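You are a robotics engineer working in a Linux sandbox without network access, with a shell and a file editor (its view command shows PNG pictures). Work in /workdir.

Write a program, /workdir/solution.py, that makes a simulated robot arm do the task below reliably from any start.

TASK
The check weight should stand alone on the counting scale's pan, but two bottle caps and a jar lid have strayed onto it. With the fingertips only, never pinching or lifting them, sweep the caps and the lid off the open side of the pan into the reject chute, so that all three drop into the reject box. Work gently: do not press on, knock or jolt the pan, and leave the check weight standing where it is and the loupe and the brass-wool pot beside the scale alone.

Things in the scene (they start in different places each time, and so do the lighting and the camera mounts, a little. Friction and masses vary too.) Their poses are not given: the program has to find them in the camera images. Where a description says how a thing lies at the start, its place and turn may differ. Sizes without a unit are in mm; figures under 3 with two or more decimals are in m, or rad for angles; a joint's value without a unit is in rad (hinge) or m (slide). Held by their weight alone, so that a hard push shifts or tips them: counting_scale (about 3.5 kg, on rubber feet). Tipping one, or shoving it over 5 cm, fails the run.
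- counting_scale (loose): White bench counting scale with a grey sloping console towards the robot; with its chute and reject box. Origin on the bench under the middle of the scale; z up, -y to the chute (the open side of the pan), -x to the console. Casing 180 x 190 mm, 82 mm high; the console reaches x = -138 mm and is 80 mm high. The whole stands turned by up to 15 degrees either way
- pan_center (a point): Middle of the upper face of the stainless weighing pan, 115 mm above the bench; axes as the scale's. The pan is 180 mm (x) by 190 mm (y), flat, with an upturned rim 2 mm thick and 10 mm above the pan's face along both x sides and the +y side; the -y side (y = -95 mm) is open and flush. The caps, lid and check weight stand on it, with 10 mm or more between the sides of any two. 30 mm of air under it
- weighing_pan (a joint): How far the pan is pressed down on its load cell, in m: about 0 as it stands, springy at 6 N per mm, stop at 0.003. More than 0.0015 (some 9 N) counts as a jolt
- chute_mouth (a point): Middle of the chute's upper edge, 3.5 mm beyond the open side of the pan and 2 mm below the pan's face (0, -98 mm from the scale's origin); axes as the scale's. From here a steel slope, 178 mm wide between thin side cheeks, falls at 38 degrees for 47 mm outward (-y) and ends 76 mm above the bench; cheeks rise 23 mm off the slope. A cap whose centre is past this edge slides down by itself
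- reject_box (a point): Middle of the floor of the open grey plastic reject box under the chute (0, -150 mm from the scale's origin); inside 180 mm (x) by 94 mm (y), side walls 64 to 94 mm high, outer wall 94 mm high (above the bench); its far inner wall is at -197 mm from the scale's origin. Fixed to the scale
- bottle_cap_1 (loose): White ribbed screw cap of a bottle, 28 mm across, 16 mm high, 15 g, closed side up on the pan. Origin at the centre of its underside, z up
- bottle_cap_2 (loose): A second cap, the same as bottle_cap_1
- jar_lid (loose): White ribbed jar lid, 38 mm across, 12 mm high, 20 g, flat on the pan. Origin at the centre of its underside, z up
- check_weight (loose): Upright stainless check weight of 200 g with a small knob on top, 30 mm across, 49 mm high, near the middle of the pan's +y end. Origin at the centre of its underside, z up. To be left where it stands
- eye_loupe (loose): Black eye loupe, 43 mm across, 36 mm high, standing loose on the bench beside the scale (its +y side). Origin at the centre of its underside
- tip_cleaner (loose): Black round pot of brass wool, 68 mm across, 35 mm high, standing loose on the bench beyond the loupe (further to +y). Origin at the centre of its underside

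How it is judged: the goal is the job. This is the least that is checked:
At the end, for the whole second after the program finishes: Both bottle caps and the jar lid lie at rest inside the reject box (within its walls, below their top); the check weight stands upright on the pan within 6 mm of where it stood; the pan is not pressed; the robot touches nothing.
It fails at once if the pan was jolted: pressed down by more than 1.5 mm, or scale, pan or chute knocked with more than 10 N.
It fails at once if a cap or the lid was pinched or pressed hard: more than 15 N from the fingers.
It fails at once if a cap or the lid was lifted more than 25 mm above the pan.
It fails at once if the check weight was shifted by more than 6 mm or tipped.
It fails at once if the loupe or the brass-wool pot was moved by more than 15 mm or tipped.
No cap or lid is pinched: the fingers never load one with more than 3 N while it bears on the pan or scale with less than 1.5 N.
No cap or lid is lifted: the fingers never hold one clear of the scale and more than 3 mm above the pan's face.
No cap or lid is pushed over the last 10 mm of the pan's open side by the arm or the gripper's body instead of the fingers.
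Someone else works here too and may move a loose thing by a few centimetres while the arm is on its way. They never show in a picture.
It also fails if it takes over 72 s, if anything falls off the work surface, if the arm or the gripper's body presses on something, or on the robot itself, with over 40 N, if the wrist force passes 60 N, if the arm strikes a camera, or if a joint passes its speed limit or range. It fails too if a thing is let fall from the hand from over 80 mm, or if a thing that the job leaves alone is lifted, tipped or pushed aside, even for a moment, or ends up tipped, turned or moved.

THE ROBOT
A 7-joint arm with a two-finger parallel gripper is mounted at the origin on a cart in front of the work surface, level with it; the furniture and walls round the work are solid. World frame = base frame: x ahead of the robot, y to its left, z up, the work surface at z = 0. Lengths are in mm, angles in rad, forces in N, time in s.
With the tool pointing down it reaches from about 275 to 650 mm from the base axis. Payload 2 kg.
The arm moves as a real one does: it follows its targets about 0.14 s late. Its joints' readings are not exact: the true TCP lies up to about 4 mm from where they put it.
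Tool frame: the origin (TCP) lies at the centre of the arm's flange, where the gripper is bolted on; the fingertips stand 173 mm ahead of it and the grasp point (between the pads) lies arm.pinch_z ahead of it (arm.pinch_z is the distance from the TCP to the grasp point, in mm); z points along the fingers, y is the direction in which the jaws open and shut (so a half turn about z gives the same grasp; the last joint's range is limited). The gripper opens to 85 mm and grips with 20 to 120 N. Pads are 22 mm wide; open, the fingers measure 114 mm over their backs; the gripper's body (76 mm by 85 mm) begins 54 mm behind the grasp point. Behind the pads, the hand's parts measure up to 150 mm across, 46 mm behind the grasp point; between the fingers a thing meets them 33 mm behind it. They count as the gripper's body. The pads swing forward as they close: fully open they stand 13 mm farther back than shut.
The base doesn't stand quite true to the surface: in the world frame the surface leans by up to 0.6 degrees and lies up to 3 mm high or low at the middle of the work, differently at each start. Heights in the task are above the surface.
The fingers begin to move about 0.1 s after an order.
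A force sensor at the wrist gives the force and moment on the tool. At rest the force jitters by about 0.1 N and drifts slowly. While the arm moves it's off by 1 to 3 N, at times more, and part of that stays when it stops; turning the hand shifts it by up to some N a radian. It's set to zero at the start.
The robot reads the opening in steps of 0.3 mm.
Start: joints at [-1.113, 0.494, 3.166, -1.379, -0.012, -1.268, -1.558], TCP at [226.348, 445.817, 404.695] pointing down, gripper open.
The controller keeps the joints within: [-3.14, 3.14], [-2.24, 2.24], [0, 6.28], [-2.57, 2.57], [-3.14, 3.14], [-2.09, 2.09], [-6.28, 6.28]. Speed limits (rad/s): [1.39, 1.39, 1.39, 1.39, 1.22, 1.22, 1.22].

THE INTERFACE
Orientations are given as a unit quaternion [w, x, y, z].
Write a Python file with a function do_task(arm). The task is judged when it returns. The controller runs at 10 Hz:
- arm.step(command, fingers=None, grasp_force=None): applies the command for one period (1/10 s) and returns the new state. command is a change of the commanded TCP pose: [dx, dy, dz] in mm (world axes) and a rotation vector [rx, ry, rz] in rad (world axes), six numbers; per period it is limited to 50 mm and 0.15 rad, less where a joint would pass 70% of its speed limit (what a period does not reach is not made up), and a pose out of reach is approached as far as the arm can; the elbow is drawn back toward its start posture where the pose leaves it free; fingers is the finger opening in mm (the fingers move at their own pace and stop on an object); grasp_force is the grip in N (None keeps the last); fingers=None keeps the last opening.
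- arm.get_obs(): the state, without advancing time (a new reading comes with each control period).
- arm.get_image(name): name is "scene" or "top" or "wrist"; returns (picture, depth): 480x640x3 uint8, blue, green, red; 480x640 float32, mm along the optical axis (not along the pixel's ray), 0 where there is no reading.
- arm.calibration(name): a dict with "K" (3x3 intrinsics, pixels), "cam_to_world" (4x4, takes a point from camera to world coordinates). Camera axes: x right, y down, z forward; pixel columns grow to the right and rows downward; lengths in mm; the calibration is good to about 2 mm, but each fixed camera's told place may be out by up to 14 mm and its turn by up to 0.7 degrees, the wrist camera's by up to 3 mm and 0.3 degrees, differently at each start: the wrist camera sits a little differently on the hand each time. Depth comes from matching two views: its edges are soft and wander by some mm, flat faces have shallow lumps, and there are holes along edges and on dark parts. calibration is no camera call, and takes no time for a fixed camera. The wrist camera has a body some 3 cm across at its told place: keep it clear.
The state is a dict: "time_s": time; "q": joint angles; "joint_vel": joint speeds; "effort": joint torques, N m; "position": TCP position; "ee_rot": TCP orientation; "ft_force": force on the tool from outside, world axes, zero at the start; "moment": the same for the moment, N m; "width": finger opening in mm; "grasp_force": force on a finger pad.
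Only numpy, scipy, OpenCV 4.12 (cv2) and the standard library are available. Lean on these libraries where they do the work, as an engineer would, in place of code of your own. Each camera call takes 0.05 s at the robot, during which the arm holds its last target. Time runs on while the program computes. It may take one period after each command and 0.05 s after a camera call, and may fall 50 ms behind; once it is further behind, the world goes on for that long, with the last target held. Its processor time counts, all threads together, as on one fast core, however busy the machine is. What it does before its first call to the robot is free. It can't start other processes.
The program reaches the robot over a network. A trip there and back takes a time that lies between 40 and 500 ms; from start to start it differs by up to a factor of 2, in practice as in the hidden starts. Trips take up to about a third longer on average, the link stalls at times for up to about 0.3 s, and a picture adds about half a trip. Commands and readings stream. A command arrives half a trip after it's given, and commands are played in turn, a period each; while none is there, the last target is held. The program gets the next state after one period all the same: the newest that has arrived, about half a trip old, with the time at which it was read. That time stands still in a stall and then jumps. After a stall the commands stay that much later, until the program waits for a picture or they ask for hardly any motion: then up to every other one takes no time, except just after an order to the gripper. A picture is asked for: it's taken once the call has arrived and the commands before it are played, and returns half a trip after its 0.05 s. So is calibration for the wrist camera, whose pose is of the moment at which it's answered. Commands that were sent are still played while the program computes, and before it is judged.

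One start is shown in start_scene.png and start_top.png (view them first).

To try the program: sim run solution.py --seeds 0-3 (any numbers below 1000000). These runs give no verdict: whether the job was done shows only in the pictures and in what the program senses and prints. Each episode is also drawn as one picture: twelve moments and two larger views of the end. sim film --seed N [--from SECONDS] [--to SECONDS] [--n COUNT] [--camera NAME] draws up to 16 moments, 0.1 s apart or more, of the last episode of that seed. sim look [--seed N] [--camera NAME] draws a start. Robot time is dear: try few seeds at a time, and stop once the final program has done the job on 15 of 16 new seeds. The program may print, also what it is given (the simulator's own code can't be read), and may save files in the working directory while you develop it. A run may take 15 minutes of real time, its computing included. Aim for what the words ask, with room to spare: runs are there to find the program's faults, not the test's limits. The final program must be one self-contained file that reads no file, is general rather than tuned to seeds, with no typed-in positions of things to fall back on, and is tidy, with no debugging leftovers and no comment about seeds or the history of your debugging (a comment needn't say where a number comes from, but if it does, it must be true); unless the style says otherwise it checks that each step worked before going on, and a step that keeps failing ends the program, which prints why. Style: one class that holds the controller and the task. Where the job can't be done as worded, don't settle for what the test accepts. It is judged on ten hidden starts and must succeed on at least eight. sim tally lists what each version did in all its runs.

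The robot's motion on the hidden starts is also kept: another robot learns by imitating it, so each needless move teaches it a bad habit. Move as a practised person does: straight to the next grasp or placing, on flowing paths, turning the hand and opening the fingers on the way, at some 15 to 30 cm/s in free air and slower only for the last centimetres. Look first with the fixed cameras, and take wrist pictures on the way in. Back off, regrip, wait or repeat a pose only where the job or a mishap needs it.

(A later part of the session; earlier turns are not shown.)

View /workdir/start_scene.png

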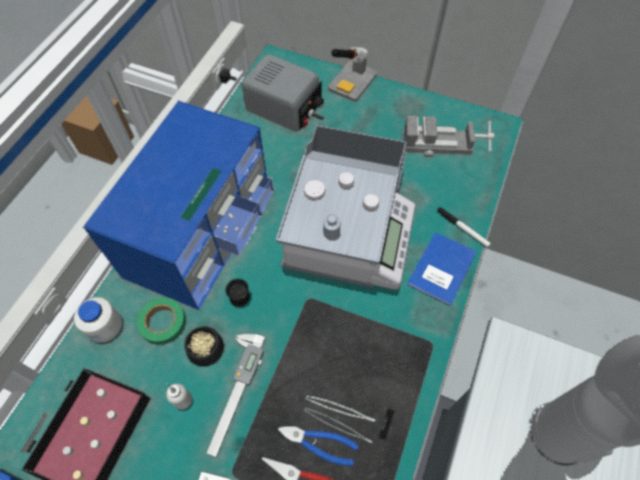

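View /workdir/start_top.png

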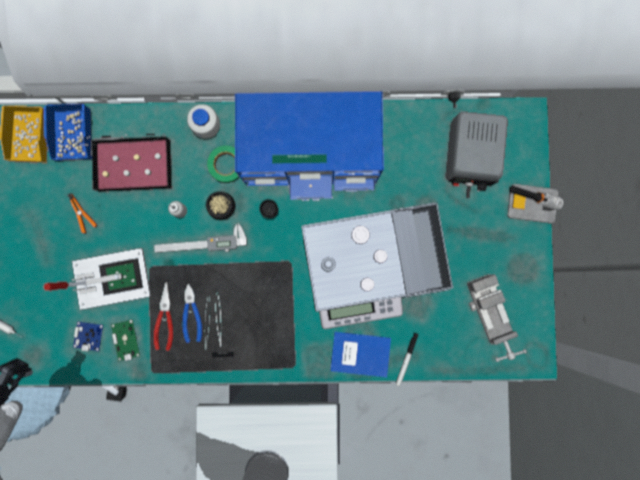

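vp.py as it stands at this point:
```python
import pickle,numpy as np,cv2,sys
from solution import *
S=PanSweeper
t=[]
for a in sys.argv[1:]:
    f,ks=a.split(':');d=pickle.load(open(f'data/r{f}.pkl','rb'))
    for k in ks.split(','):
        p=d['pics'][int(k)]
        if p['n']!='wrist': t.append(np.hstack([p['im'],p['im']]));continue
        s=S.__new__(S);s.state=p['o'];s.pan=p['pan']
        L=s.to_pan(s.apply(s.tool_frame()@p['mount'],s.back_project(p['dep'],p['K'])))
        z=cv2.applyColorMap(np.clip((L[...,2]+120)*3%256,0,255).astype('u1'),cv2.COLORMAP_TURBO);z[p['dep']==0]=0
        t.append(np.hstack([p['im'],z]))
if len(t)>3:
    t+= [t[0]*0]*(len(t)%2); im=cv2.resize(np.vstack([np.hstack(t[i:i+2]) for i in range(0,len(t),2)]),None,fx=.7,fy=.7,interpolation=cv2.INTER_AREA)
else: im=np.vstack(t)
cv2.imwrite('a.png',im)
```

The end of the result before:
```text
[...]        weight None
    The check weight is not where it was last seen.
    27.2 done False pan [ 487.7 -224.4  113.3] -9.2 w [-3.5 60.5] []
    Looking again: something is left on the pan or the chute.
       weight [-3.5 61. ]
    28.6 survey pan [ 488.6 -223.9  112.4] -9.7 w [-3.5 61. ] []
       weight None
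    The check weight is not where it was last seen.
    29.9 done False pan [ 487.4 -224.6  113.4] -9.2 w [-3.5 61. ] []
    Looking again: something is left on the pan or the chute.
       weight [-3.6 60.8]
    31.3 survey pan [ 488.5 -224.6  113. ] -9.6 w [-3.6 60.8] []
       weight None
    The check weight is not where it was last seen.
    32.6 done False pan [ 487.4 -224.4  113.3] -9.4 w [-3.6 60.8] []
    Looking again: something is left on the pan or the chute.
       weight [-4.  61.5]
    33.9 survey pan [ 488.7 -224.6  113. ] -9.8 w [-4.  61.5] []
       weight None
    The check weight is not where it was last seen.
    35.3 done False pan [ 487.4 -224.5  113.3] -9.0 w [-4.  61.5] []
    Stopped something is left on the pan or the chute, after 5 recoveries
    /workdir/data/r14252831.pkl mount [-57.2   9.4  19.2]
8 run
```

```bash
cd /workdir; python3 vp.py 14220578:7 14220065:7 14221323:7 14244320:7 14259322:7 14252831:7 14247101:7,3; python3 - <<'E'
import pickle,numpy as np
np.set_printoptions(precision=2,suppress=True,linewidth=200)
d=pickle.load(open('data/r14259322.pkl','rb'))
a,b=d['pics'][5],d['pics'][6]
for c,o in d['log'][a['k']:b['k']+3]:print(c[[0,1,2,5]],round(o['time_s'],2),o['position'],o['joint_vel'])
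print(b['o']['time_s'],b['o']['position'])
E
```

View /workdir/a.png

```text
[-0.5  0.4  0.   0. ] 18.11 [ 505.79 -262.99  346.95] [ 0.  0.  0. -0. -0. -0.  0.]
[-6.01  4.72  0.05  0.  ] 18.21 [ 505.79 -263.01  346.87] [ 0.  0.  0. -0. -0. -0.  0.]
[-16.01  12.58   0.14   0.  ] 18.26 [ 505.79 -263.01  346.85] [ 0. -0. -0. -0.  0.  0. -0.]
[-21.52  16.9    0.19   0.  ] 18.42 [ 504.87 -262.39  346.79] [-0.01 -0.07  0.   -0.13 -0.    0.07 -0.01]
[-22.02  17.29   0.2    0.  ] 18.51 [ 500.71 -259.16  346.76] [-0.03 -0.23 -0.   -0.45  0.    0.22 -0.04]
[-21.74  17.07   0.2    0.  ] 18.6 [ 490.23 -251.    346.74] [-0.06 -0.42 -0.01 -0.78  0.01  0.36 -0.07]
[-17.26  13.56   0.16   0.  ] 18.66 [ 480.91 -243.6   346.81] [-0.07 -0.49 -0.02 -0.9   0.02  0.4  -0.09]
[-7.42  5.83  0.07  0.  ] 18.81 [ 452.25 -220.8   347.32] [-0.1  -0.55 -0.03 -0.97  0.02  0.42 -0.12]
[-0.89  0.7   0.01  0.  ] 18.9 [ 433.09 -205.65  347.64] [-0.1  -0.54 -0.03 -0.92  0.02  0.38 -0.13]
[0. 0. 0. 0.] 19.02 [ 411.66 -188.75  347.88] [-0.08 -0.37 -0.02 -0.62  0.01  0.24 -0.1 ]
[0. 0. 0. 0.] 19.12 [ 400.92 -180.34  348.03] [-0.04 -0.17 -0.01 -0.28  0.    0.11 -0.05]
[-0.05  0.05 -0.45 -0.  ] 19.67 [ 396.36 -177.01  347.9 ] [-0.  0.  0.  0.  0. -0.  0.]
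[-0.59  0.55 -5.4  -0.  ] 19.75 [ 396.36 -177.01  347.89] [-0. -0.  0.  0. -0. -0.  0.]
[ -1.53   1.41 -14.01  -0.  ] 19.87 [ 396.36 -177.02  347.84] [-0.  0.  0. -0. -0.  0.  0.]
19.5 [ 396.35 -176.99  347.98]
```

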